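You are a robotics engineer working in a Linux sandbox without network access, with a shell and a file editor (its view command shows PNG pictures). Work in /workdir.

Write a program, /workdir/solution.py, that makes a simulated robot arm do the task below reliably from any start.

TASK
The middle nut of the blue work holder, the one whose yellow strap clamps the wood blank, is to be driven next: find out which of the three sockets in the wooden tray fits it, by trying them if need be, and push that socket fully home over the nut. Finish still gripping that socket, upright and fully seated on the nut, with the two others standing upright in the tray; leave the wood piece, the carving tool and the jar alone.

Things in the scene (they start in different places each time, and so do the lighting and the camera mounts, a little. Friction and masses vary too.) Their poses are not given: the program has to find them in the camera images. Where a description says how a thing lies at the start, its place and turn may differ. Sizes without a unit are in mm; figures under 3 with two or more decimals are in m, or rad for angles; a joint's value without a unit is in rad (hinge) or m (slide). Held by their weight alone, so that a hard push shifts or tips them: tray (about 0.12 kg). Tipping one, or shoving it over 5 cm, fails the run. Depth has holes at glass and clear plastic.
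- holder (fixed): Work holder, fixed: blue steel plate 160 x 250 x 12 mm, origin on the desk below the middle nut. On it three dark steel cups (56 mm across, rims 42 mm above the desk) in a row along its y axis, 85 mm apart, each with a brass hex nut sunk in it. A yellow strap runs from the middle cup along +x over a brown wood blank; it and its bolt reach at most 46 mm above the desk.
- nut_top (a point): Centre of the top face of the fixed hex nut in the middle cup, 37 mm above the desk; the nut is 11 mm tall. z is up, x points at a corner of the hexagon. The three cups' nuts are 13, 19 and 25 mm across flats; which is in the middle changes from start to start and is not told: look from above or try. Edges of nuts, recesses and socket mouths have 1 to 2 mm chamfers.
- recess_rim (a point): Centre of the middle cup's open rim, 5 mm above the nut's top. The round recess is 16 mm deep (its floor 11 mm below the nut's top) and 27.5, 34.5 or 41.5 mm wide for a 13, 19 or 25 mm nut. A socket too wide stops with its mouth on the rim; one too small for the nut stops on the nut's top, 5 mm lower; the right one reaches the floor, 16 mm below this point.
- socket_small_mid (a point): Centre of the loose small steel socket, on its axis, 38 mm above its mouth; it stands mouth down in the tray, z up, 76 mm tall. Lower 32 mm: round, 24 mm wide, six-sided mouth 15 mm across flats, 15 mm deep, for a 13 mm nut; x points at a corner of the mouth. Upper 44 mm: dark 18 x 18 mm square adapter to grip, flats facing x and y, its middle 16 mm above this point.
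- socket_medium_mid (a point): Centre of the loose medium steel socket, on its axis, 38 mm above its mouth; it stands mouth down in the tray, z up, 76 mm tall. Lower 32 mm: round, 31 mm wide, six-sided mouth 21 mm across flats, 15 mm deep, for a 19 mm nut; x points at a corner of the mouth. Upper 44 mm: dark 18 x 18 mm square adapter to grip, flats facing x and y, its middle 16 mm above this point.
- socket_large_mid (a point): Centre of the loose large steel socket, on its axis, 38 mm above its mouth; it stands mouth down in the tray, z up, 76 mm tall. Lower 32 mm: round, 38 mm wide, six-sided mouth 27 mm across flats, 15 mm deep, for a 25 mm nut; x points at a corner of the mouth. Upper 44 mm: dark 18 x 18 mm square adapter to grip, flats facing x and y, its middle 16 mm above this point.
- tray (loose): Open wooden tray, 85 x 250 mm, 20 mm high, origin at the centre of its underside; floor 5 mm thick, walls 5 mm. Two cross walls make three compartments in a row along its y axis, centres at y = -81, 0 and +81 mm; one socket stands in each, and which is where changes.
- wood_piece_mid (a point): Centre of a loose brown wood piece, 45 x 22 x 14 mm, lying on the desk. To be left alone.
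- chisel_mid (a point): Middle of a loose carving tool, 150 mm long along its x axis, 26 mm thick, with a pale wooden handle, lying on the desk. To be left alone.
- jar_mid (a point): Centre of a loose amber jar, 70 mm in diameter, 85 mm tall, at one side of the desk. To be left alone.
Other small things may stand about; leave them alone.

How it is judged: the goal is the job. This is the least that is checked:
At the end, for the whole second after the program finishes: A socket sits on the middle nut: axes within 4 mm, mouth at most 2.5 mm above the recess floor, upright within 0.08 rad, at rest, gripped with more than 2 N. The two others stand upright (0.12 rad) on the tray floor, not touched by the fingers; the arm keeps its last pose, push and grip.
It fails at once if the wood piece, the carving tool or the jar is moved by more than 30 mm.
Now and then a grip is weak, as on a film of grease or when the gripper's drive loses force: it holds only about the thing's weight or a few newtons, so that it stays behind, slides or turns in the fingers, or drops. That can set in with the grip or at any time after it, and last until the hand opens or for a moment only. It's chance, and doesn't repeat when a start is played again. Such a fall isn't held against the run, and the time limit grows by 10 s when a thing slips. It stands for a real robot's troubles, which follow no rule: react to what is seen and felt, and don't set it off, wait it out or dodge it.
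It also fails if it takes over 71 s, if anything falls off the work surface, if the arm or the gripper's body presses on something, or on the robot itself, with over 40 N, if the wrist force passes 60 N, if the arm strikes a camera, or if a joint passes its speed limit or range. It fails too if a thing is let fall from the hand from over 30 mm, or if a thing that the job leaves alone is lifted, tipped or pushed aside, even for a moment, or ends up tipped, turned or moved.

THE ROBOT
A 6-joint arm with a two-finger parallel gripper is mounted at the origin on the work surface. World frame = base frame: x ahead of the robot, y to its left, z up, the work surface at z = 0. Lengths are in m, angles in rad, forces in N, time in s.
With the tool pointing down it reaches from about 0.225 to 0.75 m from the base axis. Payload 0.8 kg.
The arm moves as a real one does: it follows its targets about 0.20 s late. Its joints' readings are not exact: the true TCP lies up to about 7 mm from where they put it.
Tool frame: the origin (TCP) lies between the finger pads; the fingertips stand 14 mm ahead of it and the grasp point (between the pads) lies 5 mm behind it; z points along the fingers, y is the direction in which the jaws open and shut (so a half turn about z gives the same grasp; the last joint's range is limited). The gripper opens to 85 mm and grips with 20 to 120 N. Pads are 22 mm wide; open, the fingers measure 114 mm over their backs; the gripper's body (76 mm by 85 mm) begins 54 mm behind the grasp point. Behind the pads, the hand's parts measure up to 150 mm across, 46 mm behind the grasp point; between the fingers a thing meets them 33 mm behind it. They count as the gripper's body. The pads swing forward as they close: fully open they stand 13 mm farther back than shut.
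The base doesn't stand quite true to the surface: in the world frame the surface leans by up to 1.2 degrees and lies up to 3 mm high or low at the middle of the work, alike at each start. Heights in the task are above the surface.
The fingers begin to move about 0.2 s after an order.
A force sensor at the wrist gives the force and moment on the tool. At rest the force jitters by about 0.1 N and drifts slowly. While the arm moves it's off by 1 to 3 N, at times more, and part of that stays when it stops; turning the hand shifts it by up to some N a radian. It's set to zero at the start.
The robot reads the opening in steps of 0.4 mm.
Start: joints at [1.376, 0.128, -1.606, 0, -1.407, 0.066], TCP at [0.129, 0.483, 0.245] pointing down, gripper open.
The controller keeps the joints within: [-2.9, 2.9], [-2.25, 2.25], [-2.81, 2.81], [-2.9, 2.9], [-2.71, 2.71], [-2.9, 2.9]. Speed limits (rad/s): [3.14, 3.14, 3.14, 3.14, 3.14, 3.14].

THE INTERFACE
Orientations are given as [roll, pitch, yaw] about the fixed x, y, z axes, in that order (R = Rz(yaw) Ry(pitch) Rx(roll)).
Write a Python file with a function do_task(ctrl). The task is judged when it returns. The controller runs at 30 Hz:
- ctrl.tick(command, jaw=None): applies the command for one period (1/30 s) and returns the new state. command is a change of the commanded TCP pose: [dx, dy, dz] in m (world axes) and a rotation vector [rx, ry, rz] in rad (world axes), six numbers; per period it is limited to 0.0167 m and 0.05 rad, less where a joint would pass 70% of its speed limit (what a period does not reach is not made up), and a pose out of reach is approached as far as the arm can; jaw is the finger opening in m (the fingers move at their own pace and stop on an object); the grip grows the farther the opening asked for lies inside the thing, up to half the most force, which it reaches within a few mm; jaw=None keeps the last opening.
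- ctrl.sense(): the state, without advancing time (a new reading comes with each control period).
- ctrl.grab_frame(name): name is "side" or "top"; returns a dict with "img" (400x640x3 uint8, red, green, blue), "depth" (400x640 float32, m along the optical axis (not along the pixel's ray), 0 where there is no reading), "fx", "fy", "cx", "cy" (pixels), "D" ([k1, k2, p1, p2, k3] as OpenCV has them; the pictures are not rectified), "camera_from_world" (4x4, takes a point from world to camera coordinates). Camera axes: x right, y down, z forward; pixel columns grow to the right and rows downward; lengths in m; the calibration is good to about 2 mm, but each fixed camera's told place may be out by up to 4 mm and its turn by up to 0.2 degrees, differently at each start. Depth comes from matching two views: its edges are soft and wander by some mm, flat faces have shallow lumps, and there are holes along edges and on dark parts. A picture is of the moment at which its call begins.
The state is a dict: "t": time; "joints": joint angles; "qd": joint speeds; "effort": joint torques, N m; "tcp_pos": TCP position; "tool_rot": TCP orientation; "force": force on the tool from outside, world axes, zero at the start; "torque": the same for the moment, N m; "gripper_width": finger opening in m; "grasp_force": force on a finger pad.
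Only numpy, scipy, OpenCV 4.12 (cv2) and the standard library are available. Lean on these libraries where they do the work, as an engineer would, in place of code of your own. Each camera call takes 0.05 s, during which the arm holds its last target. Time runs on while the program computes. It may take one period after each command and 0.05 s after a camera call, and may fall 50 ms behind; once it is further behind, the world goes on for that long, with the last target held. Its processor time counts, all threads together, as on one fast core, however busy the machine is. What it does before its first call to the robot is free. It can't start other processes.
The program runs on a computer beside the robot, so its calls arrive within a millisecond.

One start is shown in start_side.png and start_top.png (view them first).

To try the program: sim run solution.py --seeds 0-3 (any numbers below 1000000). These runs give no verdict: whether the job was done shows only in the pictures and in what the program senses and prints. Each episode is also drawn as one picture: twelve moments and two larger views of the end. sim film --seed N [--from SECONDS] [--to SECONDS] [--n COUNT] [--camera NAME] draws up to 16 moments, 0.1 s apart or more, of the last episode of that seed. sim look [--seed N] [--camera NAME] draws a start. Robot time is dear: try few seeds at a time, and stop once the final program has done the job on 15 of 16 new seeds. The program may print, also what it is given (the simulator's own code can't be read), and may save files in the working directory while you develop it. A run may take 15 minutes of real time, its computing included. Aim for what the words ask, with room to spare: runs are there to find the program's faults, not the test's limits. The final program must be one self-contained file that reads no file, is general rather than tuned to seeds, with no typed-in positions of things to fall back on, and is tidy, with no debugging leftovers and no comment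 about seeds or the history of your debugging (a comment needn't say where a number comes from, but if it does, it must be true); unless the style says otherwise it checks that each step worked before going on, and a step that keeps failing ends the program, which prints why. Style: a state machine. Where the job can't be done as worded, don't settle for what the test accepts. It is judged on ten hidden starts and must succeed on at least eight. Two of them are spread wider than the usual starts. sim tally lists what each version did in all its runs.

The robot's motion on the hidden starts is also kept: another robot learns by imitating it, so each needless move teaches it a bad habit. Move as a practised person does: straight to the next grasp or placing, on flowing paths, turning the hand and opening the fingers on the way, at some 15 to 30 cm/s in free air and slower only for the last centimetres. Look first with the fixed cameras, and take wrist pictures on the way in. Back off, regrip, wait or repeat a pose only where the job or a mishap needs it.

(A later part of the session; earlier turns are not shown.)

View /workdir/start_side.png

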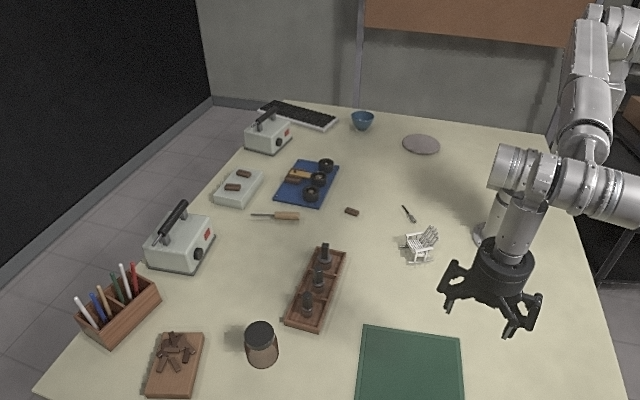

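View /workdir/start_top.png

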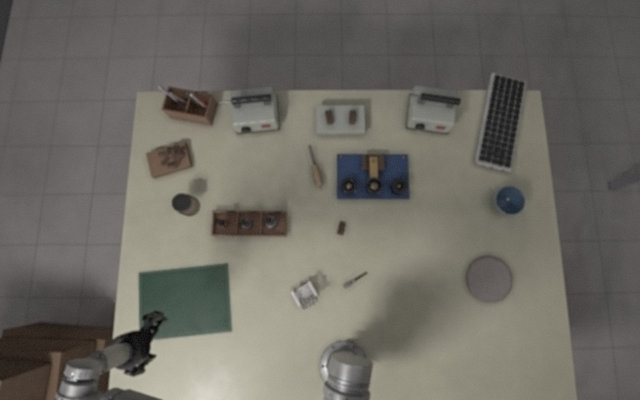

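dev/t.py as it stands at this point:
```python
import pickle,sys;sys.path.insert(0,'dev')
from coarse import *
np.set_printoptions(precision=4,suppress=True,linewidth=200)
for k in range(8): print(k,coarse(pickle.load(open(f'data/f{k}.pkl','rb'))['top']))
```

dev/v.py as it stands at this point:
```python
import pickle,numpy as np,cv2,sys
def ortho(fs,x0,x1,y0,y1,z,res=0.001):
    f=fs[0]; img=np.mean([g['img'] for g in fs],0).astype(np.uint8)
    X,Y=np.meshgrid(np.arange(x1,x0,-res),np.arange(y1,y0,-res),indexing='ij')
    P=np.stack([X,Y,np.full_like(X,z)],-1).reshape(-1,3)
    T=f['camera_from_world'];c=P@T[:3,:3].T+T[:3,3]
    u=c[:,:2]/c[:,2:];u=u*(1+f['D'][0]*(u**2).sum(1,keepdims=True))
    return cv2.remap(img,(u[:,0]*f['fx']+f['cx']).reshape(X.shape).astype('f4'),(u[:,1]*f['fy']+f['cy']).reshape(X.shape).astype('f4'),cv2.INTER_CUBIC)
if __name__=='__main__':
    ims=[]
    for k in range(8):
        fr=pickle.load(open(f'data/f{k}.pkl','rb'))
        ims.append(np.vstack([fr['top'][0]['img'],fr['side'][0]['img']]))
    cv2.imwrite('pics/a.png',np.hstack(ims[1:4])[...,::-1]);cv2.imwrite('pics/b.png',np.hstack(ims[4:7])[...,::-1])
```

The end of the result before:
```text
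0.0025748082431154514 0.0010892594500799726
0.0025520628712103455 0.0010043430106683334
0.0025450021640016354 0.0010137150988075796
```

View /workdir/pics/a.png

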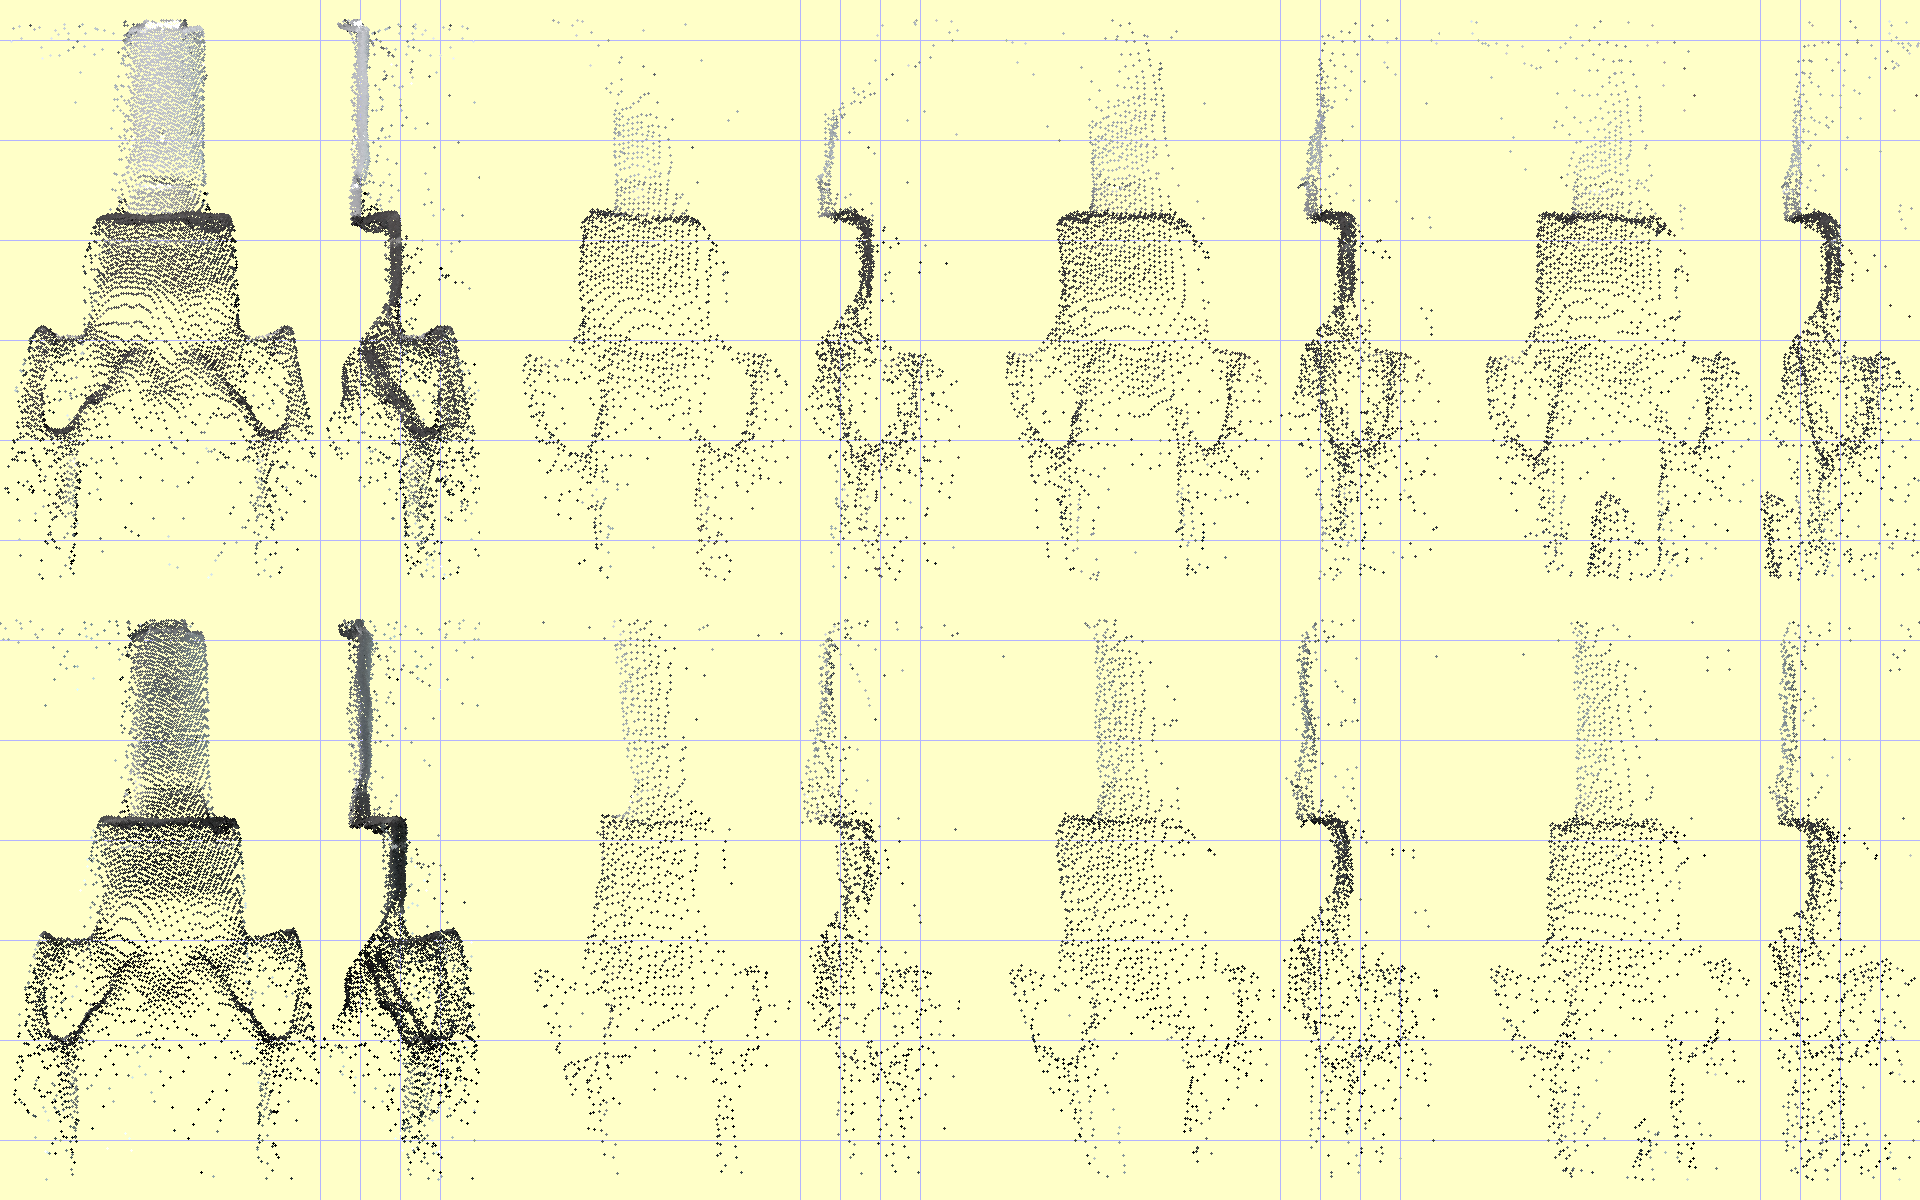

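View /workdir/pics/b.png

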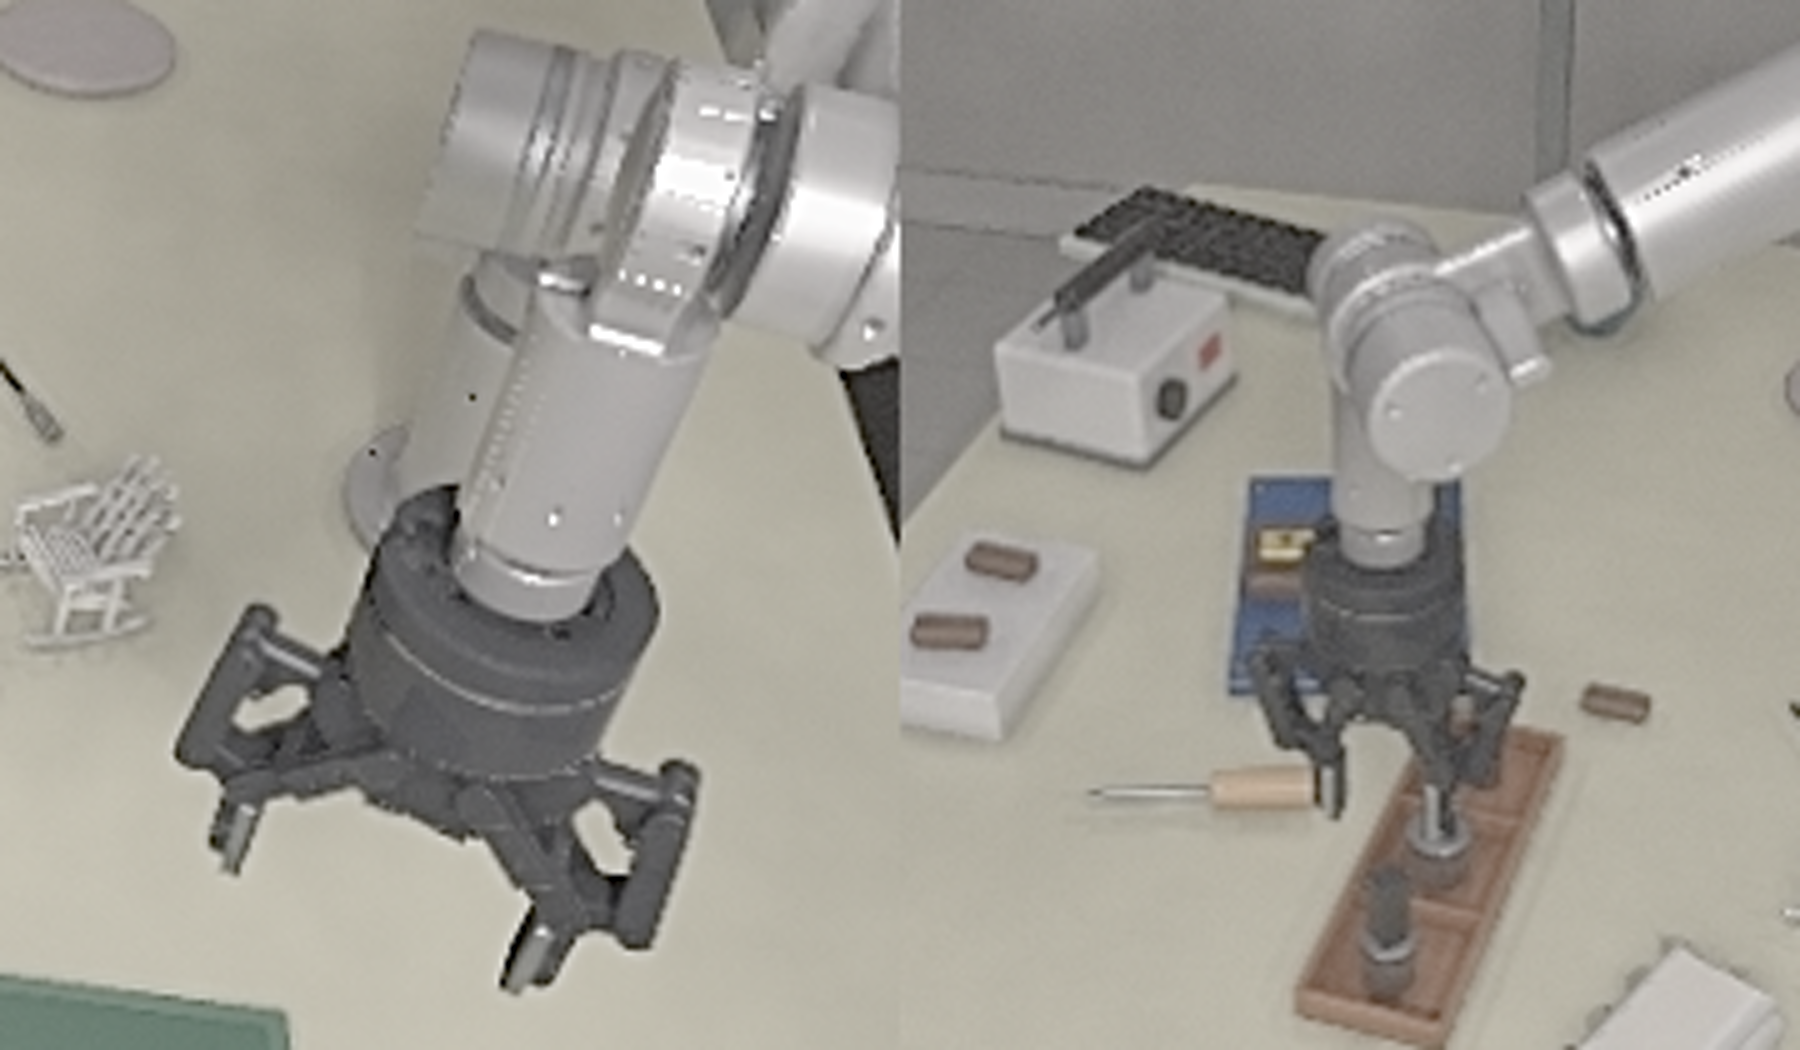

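```bash
cd /workdir; cat > dev/vis.py <<'E'
import itertools
import time

import cv2
import numpy as np
from scipy import ndimage
from scipy.optimize import least_squares
from scipy.spatial.transform import Rotation

cv2.setNumThreads(1)
MM = 1e-3

# ---- The things, from the task's description. Sizes are indexed 0, 1, 2: small, medium, large.
SIZE_NAMES = ("small", "medium", "large")
SOCKET_RADIUS = np.array([12.0, 15.5, 19.0]) * MM
RECESS_RADIUS = np.array([13.75, 17.25, 20.75]) * MM
NUT_FLATS = np.array([13.0, 19.0, 25.0]) * MM
SOCKET_HEIGHT, SHOULDER_HEIGHT, ADAPTER_WIDTH = 76 * MM, 32 * MM, 18 * MM
TRAY_FLOOR, TRAY_PITCH = 5 * MM, 81 * MM
RIM_HEIGHT, NUT_HEIGHT, FLOOR_HEIGHT = 42 * MM, 37 * MM, 26 * MM
CUP_RADIUS, CUP_PITCH = 28 * MM, 85 * MM


class Failure(Exception):
    """A step that cannot be completed; the message says why."""


def unit(v):
    return v / np.linalg.norm(v)


def wrap(angle, period):
    return (angle + period / 2) % period - period / 2


def pose(position, rotation):
    matrix = np.eye(4)
    matrix[:3, :3], matrix[:3, 3] = rotation, position
    return matrix


def flat_pose(x, y, yaw=0.0, z=0.0):
    c, s = np.cos(yaw), np.sin(yaw)
    return pose((x, y, z), [[c, -s, 0], [s, c, 0], [0, 0, 1]])


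def transform(matrix, points):
    return points @ matrix[:3, :3].T + matrix[:3, 3]


# ---------------------------------------------------------------- pictures

class View:
    """The mean of a few frames of one camera."""

    SUPERSAMPLE = 5
    # Blur of the optics (pixels), then the strength and width of the camera's sharpening.
    OPTICS = {"top": (1.0, 0.0, 1.0), "side": (0.6, 0.8, 1.2)}

    def __init__(self, name, frames):
        f = frames[0]
        self.name = name
        self.image = sum(g["img"].astype(np.float32) for g in frames) / len(frames)
        readings = sum((g["depth"] > 0).astype(np.float32) for g in frames)
        self.depth = sum(g["depth"] for g in frames) / np.maximum(readings, 1)
        self.K = np.array([[f["fx"], 0, f["cx"]], [0, f["fy"], f["cy"]], [0, 0, 1]])
        self.D = np.asarray(f["D"], float)
        self.place(np.asarray(f["camera_from_world"]))

    def place(self, camera_from_world):
        self.from_world = camera_from_world
        self.to_world = np.linalg.inv(camera_from_world)
        self.eye = self.to_world[:3, 3]

    def project(self, points):
        p = transform(self.from_world, points)
        p = p[..., :2] / p[..., 2:]
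        r2 = np.sum(p * p, -1, keepdims=True)
        k1, k2, _, _, k3 = self.D
        return p * (1 + r2 * (k1 + r2 * (k2 + r2 * k3))) * self.K[[0, 1], [0, 1]] + self.K[:2, 2]

    def window(self, points, margin):
        """Rows and columns of the box around some points in the world."""
        uv = self.project(points)
        size = np.array(self.depth.shape[::-1])
        lo = np.clip(uv.min(0) - margin, 0, size - 2).astype(int)
        hi = np.clip(uv.max(0) + margin + 1, lo + 2, size).astype(int)
        return np.s_[lo[1]:hi[1], lo[0]:hi[0]]

    def rays(self, window):
        """World direction of each pixel, scaled to unit depth."""
        v, u = np.mgrid[window]
        xy = cv2.undistortPoints(np.stack([u, v], -1).reshape(-1, 1, 2).astype(np.float32), self.K, self.D)
        return np.dstack([xy.reshape(*u.shape, 2), np.ones(u.shape)]) @ self.to_world[:3, :3].T

    def cloud(self, window):
        depth = self.depth[window]
        return self.eye + self.rays(window) * np.where(depth > 0, depth, np.nan)[..., None]

    def blur(self, image):
        sigma, gain, width = self.OPTICS[self.name]
        image = cv2.GaussianBlur(image, (0, 0), sigma)
        return image * (1 + gain) - gain * cv2.GaussianBlur(image, (0, 0), width) if gain else image


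class Solid:
    """An upright convex prism. Faces with the same label are taken to have the same colour."""

    def __init__(self, outline, bottom, top, name, shades=4, layer=1):
        n = len(outline)
        self.vertices = np.c_[np.tile(outline, (2, 1)), np.repeat([bottom, top], n)]
        i = np.arange(n)
        j = (i + 1) % n
        edge = outline[j] - outline
        self.faces = list(np.c_[i, j, j + n, i + n]) + [i, i + n]
        self.normals = np.vstack([np.c_[edge[:, 1], -edge[:, 0], np.zeros(n)], [0, 0, -1], [0, 0, 1]])
        self.anchors = np.r_[i, 0, n]
        self.labels = [(name, k * shades // n) for k in i] + [(name, "cap")] * 2
        self.layer = layer


def box(x0, x1, y0, y1):
    return np.array([[x0, y0], [x1, y0], [x1, y1], [x0, y1]]) * MM


def circle(radius, n=20):
    a = np.arange(n) * 2 * np.pi / n
    return np.c_[np.cos(a), np.sin(a)] * radius * np.sqrt(2 * np.pi / n / np.sin(2 * np.pi / n))


def draw(view, parts):
    """Visible faces of (solid, pose) pairs as (drawing order, [(label, pixel polygon)])."""
    drawn = []
    for solid, where in parts:
        world = transform(where, solid.vertices)
        facing = np.sum((solid.normals @ where[:3, :3].T) * (view.eye - world[solid.anchors]), 1) > 0
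        uv = np.round((view.project(world) + 0.5) * view.SUPERSAMPLE * 16 - 8).astype(np.int32)
        distance = np.linalg.norm(world.mean(0) - view.eye)
        drawn.append(((solid.layer, -distance),
                      [(solid.labels[k], uv[solid.faces[k]]) for k in np.flatnonzero(facing)]))
    return drawn


class Patch:
    """A window of a picture, to be compared with drawings of a model.

    Only the model's shape counts: each face gets the colour that suits the picture best. What the
    model leaves uncovered has one colour too, or is taken from a picture of the empty scene."""

    def __init__(self, view, window, still=(), empty=None):
        self.view, self.window = view, window
        self.image = view.image[window].reshape(-1, 3)
        self.empty = None if empty is None else empty.image[window].reshape(-1, 3)
        self.shape = view.depth[window].shape
        s = view.SUPERSAMPLE
        self.origin = np.array([window[1].start, window[0].start], np.int32) * s * 16
        self.pixel = np.arange(len(self.image)).reshape(self.shape).repeat(s, 0).repeat(s, 1)
        self.still = draw(view, still)

    def residual(self, parts):
        canvas = np.zeros(self.pixel.shape, np.uint8)
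        index = {}
        for _, faces in sorted(self.still + draw(self.view, parts), key=lambda d: d[0]):
            for label, polygon in faces:
                cv2.fillConvexPoly(canvas, polygon - self.origin, index.setdefault(label, len(index) + 1), shift=4)
        n, pixels = len(index) + 1, len(self.image)
        cover = np.bincount((self.pixel * n + canvas).ravel(), minlength=pixels * n).reshape(pixels, n)
        seen = cover.any(0)
        seen[0] = True
        cover = cover[:, seen].astype(np.float32) / self.view.SUPERSAMPLE ** 2
        cover = self.view.blur(cover.reshape(*self.shape, -1)).reshape(pixels, -1)
        target = self.image
        if self.empty is not None:
            target = target - cover[:, :1] * self.empty
        target = target - target.mean(0)
        colours = np.linalg.solve(cover.T @ cover + 0.02 * np.eye(cover.shape[1]), cover.T @ target)
        self.error = error = cover @ colours - target
        # Shadows and unmodelled things count for less than their square.
        return (error / (1 + np.mean(error ** 2, 1, keepdims=True) / 8.0 ** 2) ** 0.25).ravel()


def fit(residual, start, steps, rounds=6):
    """Least squares with finite differences wide enough for drawn pictures. Returns values, cost."""
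    start, steps = np.asarray(start, float), np.asarray(steps, float)
    last = {}

    def value(u):
        last["u"], last["r"] = u.copy(), residual(start + u * steps)
        return last["r"]

    def slopes(u):
        centre = last["r"] if np.array_equal(u, last["u"]) else value(u)
        last["side"] = side = -last.get("side", -1)
        return np.transpose([(residual(start + (u + side * e) * steps) - centre) * side for e in np.eye(len(u))])

    result = least_squares(value, np.zeros(len(start)), slopes, method="trf", x_scale=4.0, max_nfev=rounds, ftol=2e-3)
    return start + result.x * steps, result.cost


# ---------------------------------------------------------------- models

def tray_model():
    walls = [box(x, x + 5, y, y + 250 / 6) for x in (-42.5, 37.5) for y in np.arange(-3, 3) * 250 / 6]
    walls += [box(-37.5, 37.5, y, y + 5) for y in (-125, -43, 38, 120)]
    floor = Solid(box(-42.5, 42.5, -125, 125), 0, TRAY_FLOOR, "floor", layer=0)
    floor.labels[:4] = [("wall", k) for k in range(4)]
    return [floor] + [Solid(w, TRAY_FLOOR, 20 * MM, "wall") for w in walls]


def socket_model(size, name):
    return (Solid(circle(SOCKET_RADIUS[size]), 0, SHOULDER_HEIGHT, (name, "body"), shades=5),
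            Solid(box(-9, 9, -9, 9), SHOULDER_HEIGHT, SOCKET_HEIGHT, (name, "adapter"), layer=2))


def holder_model():
    return [Solid(box(-35, 125, -125, 125), 0, 12 * MM, "plate", layer=0),
            Solid(box(BL[0], BL[1], -BL[2], BL[2]), 12 * MM, BL[3] * MM, "blank", layer=0.3),
            Solid(box(BL[4], BL[5], -BL[6], BL[6]), BL[3] * MM, BL[7] * MM, "strap", layer=0.6)]

BL = [65, 122, 35, 34, 27, 115, 14, 40]

def cup_model(size, name):
    nut = circle(NUT_FLATS[size] * 0.525)
    return (Solid(circle(CUP_RADIUS), 12 * MM, RIM_HEIGHT, (name, "cup"), shades=5),
            Solid(circle(RECESS_RADIUS[size]), RIM_HEIGHT, RIM_HEIGHT, (name, "recess"), shades=1, layer=2),
            Solid(nut, NUT_HEIGHT, NUT_HEIGHT, (name, "nut"), shades=1, layer=3))


TRAY, HOLDER = tray_model(), holder_model()
SOCKETS = [[socket_model(size, slot) for size in range(3)] for slot in range(3)]
CUPS = [[cup_model(size, slot) for size in range(3)] for slot in range(3)]


def placed(solids, where):
    return [(solid, where) for solid in solids]


def corners(parts):
    return np.vstack([transform(where, solid.vertices) for solid, where in parts])


def holder_parts(where, sizes):
    parts = placed(HOLDER, where)
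    for slot, size in enumerate(sizes):
        parts += placed(CUPS[slot][size], where @ flat_pose(0, (slot - 1) * CUP_PITCH))
    return parts


def socket_parts(slot, size, x, y, yaw):
    body, adapter = SOCKETS[slot][size]
    return [(body, flat_pose(x, y, 0, TRAY_FLOOR)), (adapter, flat_pose(x, y, yaw, TRAY_FLOOR))]


# ---------------------------------------------------------------- finding things

WORK_AREA = np.array([[x, y, 0] for x in (0.2, 0.85) for y in (-0.6, 0.6)])


def level(view):
    """Move the view's frame so that the desk is its plane z = 0. Returns desk_from_world."""
    rows, columns = view.window(WORK_AREA, 0)
    p = view.cloud(np.s_[rows.start:rows.stop:2, columns.start:columns.stop:2]).reshape(-1, 3)
    p = p[(abs(p[:, 2]) < 0.03) & (abs(p[:, 0] - 0.5) < 0.27) & (abs(p[:, 1]) < 0.45)]
    a = np.c_[p[:, :2], np.ones(len(p))]
    near = np.ones(len(p), bool)
    for tolerance in np.array([10, 6, 4, 4, 4]) * MM:
        plane = np.linalg.lstsq(a[near], p[near, 2], rcond=None)[0]
        near = abs(a @ plane - p[:, 2]) < tolerance
    desk_from_world = pose((0, 0, -plane[2]), Rotation.from_rotvec([-plane[1], plane[0], 0]).as_matrix())
    view.place(view.from_world @ np.linalg.inv(desk_from_world))
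    return desk_from_world


def blobs(mask):
    labels, n = ndimage.label(mask)
    return ndimage.value_indices(labels, ignore_value=0).values()


def rectangle(points):
    """Centre, direction of the short side (about +x) and sorted side lengths."""
    centre, sides, angle = cv2.minAreaRect((points[:, :2] / MM).astype(np.float32))
    yaw = wrap(np.radians(angle + 90 * (sides[0] > sides[1])), np.pi)
    return np.array(centre) * MM, yaw, np.sort(sides) * MM


def spot_holder(cloud, image):
    """Rough (x, y, yaw) of the holder, from its blue plate and the side on which the cups stand."""
    height = cloud[..., 2]
    blue = (image[..., 2] > 1.1 * image[..., 0]) & (height > 5 * MM) & (height < 20 * MM)
    found = [rectangle(cloud[b]) for b in blobs(blue) if len(b[0]) > 300]
    misfit = [np.abs(sides - (0.16, 0.25)).max() for _, _, sides in found]
    if not found or min(misfit) > 0.04:
        raise Failure("the blue holder is not to be seen")
    centre, yaw, _ = found[np.argmin(misfit)]
    local = transform(np.linalg.inv(flat_pose(*centre, yaw)), cloud[height > 30 * MM])
    cups = local[(abs(local[:, 0]) < 0.08) & (abs(abs(local[:, 1]) - CUP_PITCH) < CUP_RADIUS)]
    if np.median(cups[:, 0]) > 0:
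        yaw += np.pi
    return np.r_[transform(flat_pose(*centre, yaw), np.array([-45 * MM, 0, 0]))[:2], yaw]


def spot_tray(cloud, image):
    """Rough (x, y, yaw) of the tray and (x, y) of its sockets, in order along the tray."""
    height = cloud[..., 2]
    tops = [cloud[b] for b in blobs(height > 55 * MM) if 10 < len(b[0]) < 150]
    tops = [p[p[:, 2] > p[:, 2].max() - 12 * MM, :2].mean(0) for p in tops if 0.068 < p[:, 2].max() < 0.095]
    brown = (image[..., 0] > 1.2 * image[..., 1]) & (height < 30 * MM)
    for b in sorted(blobs(ndimage.binary_opening(ndimage.binary_fill_holes(brown), iterations=2) & brown),
                    key=lambda b: -len(b[0])):
        if len(b[0]) < 300:
            break
        centre, yaw, sides = rectangle(cloud[b])
        to_tray = np.linalg.inv(flat_pose(*centre, yaw))
        inside = [(transform(to_tray, np.r_[t, 0]), t) for t in tops]
        inside = sorted((p[1], *t) for p, t in inside if abs(p[0]) < 0.045 and abs(p[1]) < 0.125)
        if len(inside) == 3:
            return np.r_[centre, yaw], np.array(inside)[:, 1:]
    raise Failure("no tray with three standing sockets is to be seen")


def best_order(cost):
    """Sizes for three places, each used once, from cost[place][size]; the likeliest order first."""
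    return sorted(itertools.permutations(range(3)), key=lambda sizes: cost[range(3), sizes].sum())
E
cat > dev/t.py <<'E'
import pickle,sys;sys.path.insert(0,'dev')
from vis import *
import vis
np.set_printoptions(precision=2,suppress=True,linewidth=200)
def show(p,sc=4):
    a=p.image.reshape(*p.shape,3);e=p.error.reshape(a.shape)
    g=lambda x:255*(np.clip(x,0,255)/220)**.7
    im=np.clip(np.hstack([g(a),g(a+e),128+3*e]),0,255).astype('u1')[...,::-1]
    return cv2.resize(im,None,fx=sc,fy=sc,interpolation=cv2.INTER_NEAREST)
def grid(rows):
    def pad(a,h,w): return np.pad(a,((0,h-a.shape[0]),(0,w-a.shape[1]),(0,0)))
    R=[np.hstack([pad(a,max(b.shape[0] for b in r),a.shape[1]) for a in r]) for r in rows]
    return np.vstack([pad(r,r.shape[0],max(x.shape[1] for x in R)) for r in R])
if __name__=='__main__':
  rows=[];rows2=[]
  for k in range(8):
    fr=pickle.load(open(f'data/f{k}.pkl','rb'));t=time.time()
    V=[View(n,fr[n]) for n in('top','side')];[level(v) for v in V];w=V[0].window(WORK_AREA,0);cl=V[0].cloud(w)
    h=spot_holder(cl,V[0].image[w]);tr,S=spot_tray(cl,V[0].image[w]);print(k,time.time()-t,h*1000,tr*1000)
    r=[];r2=[]
    for v in V:
        t=time.time()
        p=Patch(v,v.window(corners(holder_parts(flat_pose(*h),(1,1,1))),4))
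        x,c=fit(lambda x:p.residual(holder_parts(flat_pose(*x),(1,1,1))),h,[MM,MM,.01],10);p.residual(holder_parts(flat_pose(*x),(1,1,1)));r.append(show(p,3))
        print('  ',v.name,'holder',(x-h)*1000,c,time.time()-t);t=time.time()
        f=lambda x:placed(TRAY,flat_pose(*x[:3]))+[q for i in range(3) for q in socket_parts(i,1,*x[3+2*i:5+2*i],0)]
        x0=np.r_[tr,S.ravel()];p=Patch(v,v.window(corners(f(x0)),4))
        x,c=fit(lambda x:p.residual(f(x)),x0,[MM,MM,.01]+[MM]*6,10);p.residual(f(x));r2.append(show(p,4))
        print('  ',v.name,'tray',(x-x0)*1000,c,time.time()-t)
    rows.append(r);rows2.append(r2)
  cv2.imwrite('pics/a.png',grid(rows[:5]));cv2.imwrite('pics/b.png',grid(rows2[:5]))
E
export OPENBLAS_NUM_THREADS=1; python3 dev/t.py
```

View /workdir/pics/a.png

View /workdir/pics/b.png

```text
0 0.05532217025756836 [ 477.    233.9  -291.59] [ 601.76 -176.86  139.2 ]
   top holder [ 0.85 -0.54 -1.55] 466765.819037951 0.18544912338256836
   top tray [ 2.26  0.2  -8.03  3.31 -1.47 -3.52 -0.34 -3.93 -1.17] 391316.1788280229 0.345076322555542
   side holder [-3.94 -0.8  -0.85] 1194122.0453430978 0.5243320465087891
   side tray [-1.12 -1.13 -9.41 -0.71 -1.32 -1.07  1.18  0.71 -3.49] 455925.21257173695 0.24234533309936523
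1 0.05131053924560547 [ 525.59  342.96 -257.02] [ 617.05 -285.11 -185.06]
   top holder [ 2.62 -1.72  2.77] 419745.8067485722 0.23917889595031738
   top tray [  5.87   1.41 -22.13   0.45   0.34   5.99  -1.97  -2.02   1.57] 402211.00817733444 0.4010183811187744
   side holder [-0.22 -1.09  2.17] 1445004.632577106 0.36786532402038574
   side tray [  0.16  -1.09 -10.63   0.03   0.23   1.2   -1.59  -2.21  -0.55] 418426.7916787823 0.2429206371307373
2 0.07872319221496582 [ 545.05 -169.13   52.99] [ 516.44  136.92 -204.81]
   top holder [2.59 1.2  6.75] 373800.97655746667 0.20551061630249023
   top tray [  1.51  -4.06 -14.3    2.85   3.51   2.17  -4.41   1.98   2.8 ] 533243.1376221156 0.7267787456512451
   side holder [0.17 1.16 1.13] 644405.5558259048 0.17322802543640137
   side tray [-0.6   2.08 -4.63 -0.48  0.07 -0.33  1.17 -2.04  3.04] 1358640.928579951 0.9394843578338623
3 0.08823966979980469 [ 481.32  142.92 -248.76] [ 657.05 -194.23 -264.78]
   top holder [ 1.9  -2.38 -5.12] 660647.1263731284 0.16796469688415527
   top tray [ 3.39  1.97  7.07 -3.07 -0.53 -1.97 -3.35  2.4   1.33] 341921.396675824 0.5221827030181885
   side holder [ 1.27 -0.98  3.05] 1182634.6041368097 0.2507457733154297
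   side tray [ 1.99 -0.72  0.36 -1.04 -0.29  1.69 -1.88  0.43 -0.66] 527956.2281472108 0.32147860527038574
4 0.051238059997558594 [ 554.12 -145.67  261.26] [467.3  133.23 -45.75]
   top holder [ 0.49 -1.17  7.52] 522402.9985572703 0.1536870002746582
   top tray [ 0.73 -3.4  -8.3  -5.44  3.73 -1.04 -0.03 -1.86  3.75] 203515.4890749984 0.4667937755584717
   side holder [ 3.33 -1.6  12.58] 419120.66831279744 0.18738245964050293
   side tray [ 4.58 -5.41 -8.57  5.93 -4.7   1.89 -1.39  2.99 -4.01] 850719.2648645497 0.7516484260559082
5 0.05058789253234863 [ 522.36 -185.6  -139.96] [ 567.75  178.13 -281.06]
   top holder [ 1.22 -0.8   7.36] 283003.483634422 0.20267820358276367
   top tray [-0.04 -4.17 -2.6   0.99 -0.57 -0.09  2.03 -2.3   1.18] 397835.09490753716 0.39090418815612793
   side holder [-0.09  2.93 15.98] 546365.1350547108 0.16645598411560059
   side tray [-2.59  1.73  8.96 -0.73 -0.49 -1.4   5.1  -1.52  4.51] 746729.9424724119 0.6605231761932373
6 0.06553125381469727 [467.82 205.66 -70.95] [ 520.19 -110.54 -133.31]
   top holder [3.06 0.94 1.84] 328273.2131951221 0.12450814247131348
   top tray [  3.32 -17.16  26.39  -0.92  -2.32  -3.24   3.3   -1.39  -5.14] 343224.73343762674 0.5695819854736328
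   side holder [ 2.29  3.07 -2.85] 1933269.0233762404 0.2404177188873291
   side tray [ 1.93 -6.24 14.63  1.92  0.96  2.79 -1.01  2.7   0.71] 690303.5297772175 0.7901194095611572
7 0.0686180591583252 [ 531.31 -172.36 -163.82] [494.67 159.89 190.59]
   top holder [2.99 0.81 4.64] 381823.6228656832 0.3399033546447754
   top tray [ 1.8  -1.48  1.51  4.45  2.34  3.19 -2.02  0.17 -0.42] 248494.04373303422 0.5071027278900146
   side holder [-0.2   3.05  1.48] 447391.2811613133 0.25282907485961914
   side tray [ 0.48  3.85  0.62 -0.89 -3.87 -0.79  4.33  0.86  6.71] 549897.7693281671 0.6652896404266357
```

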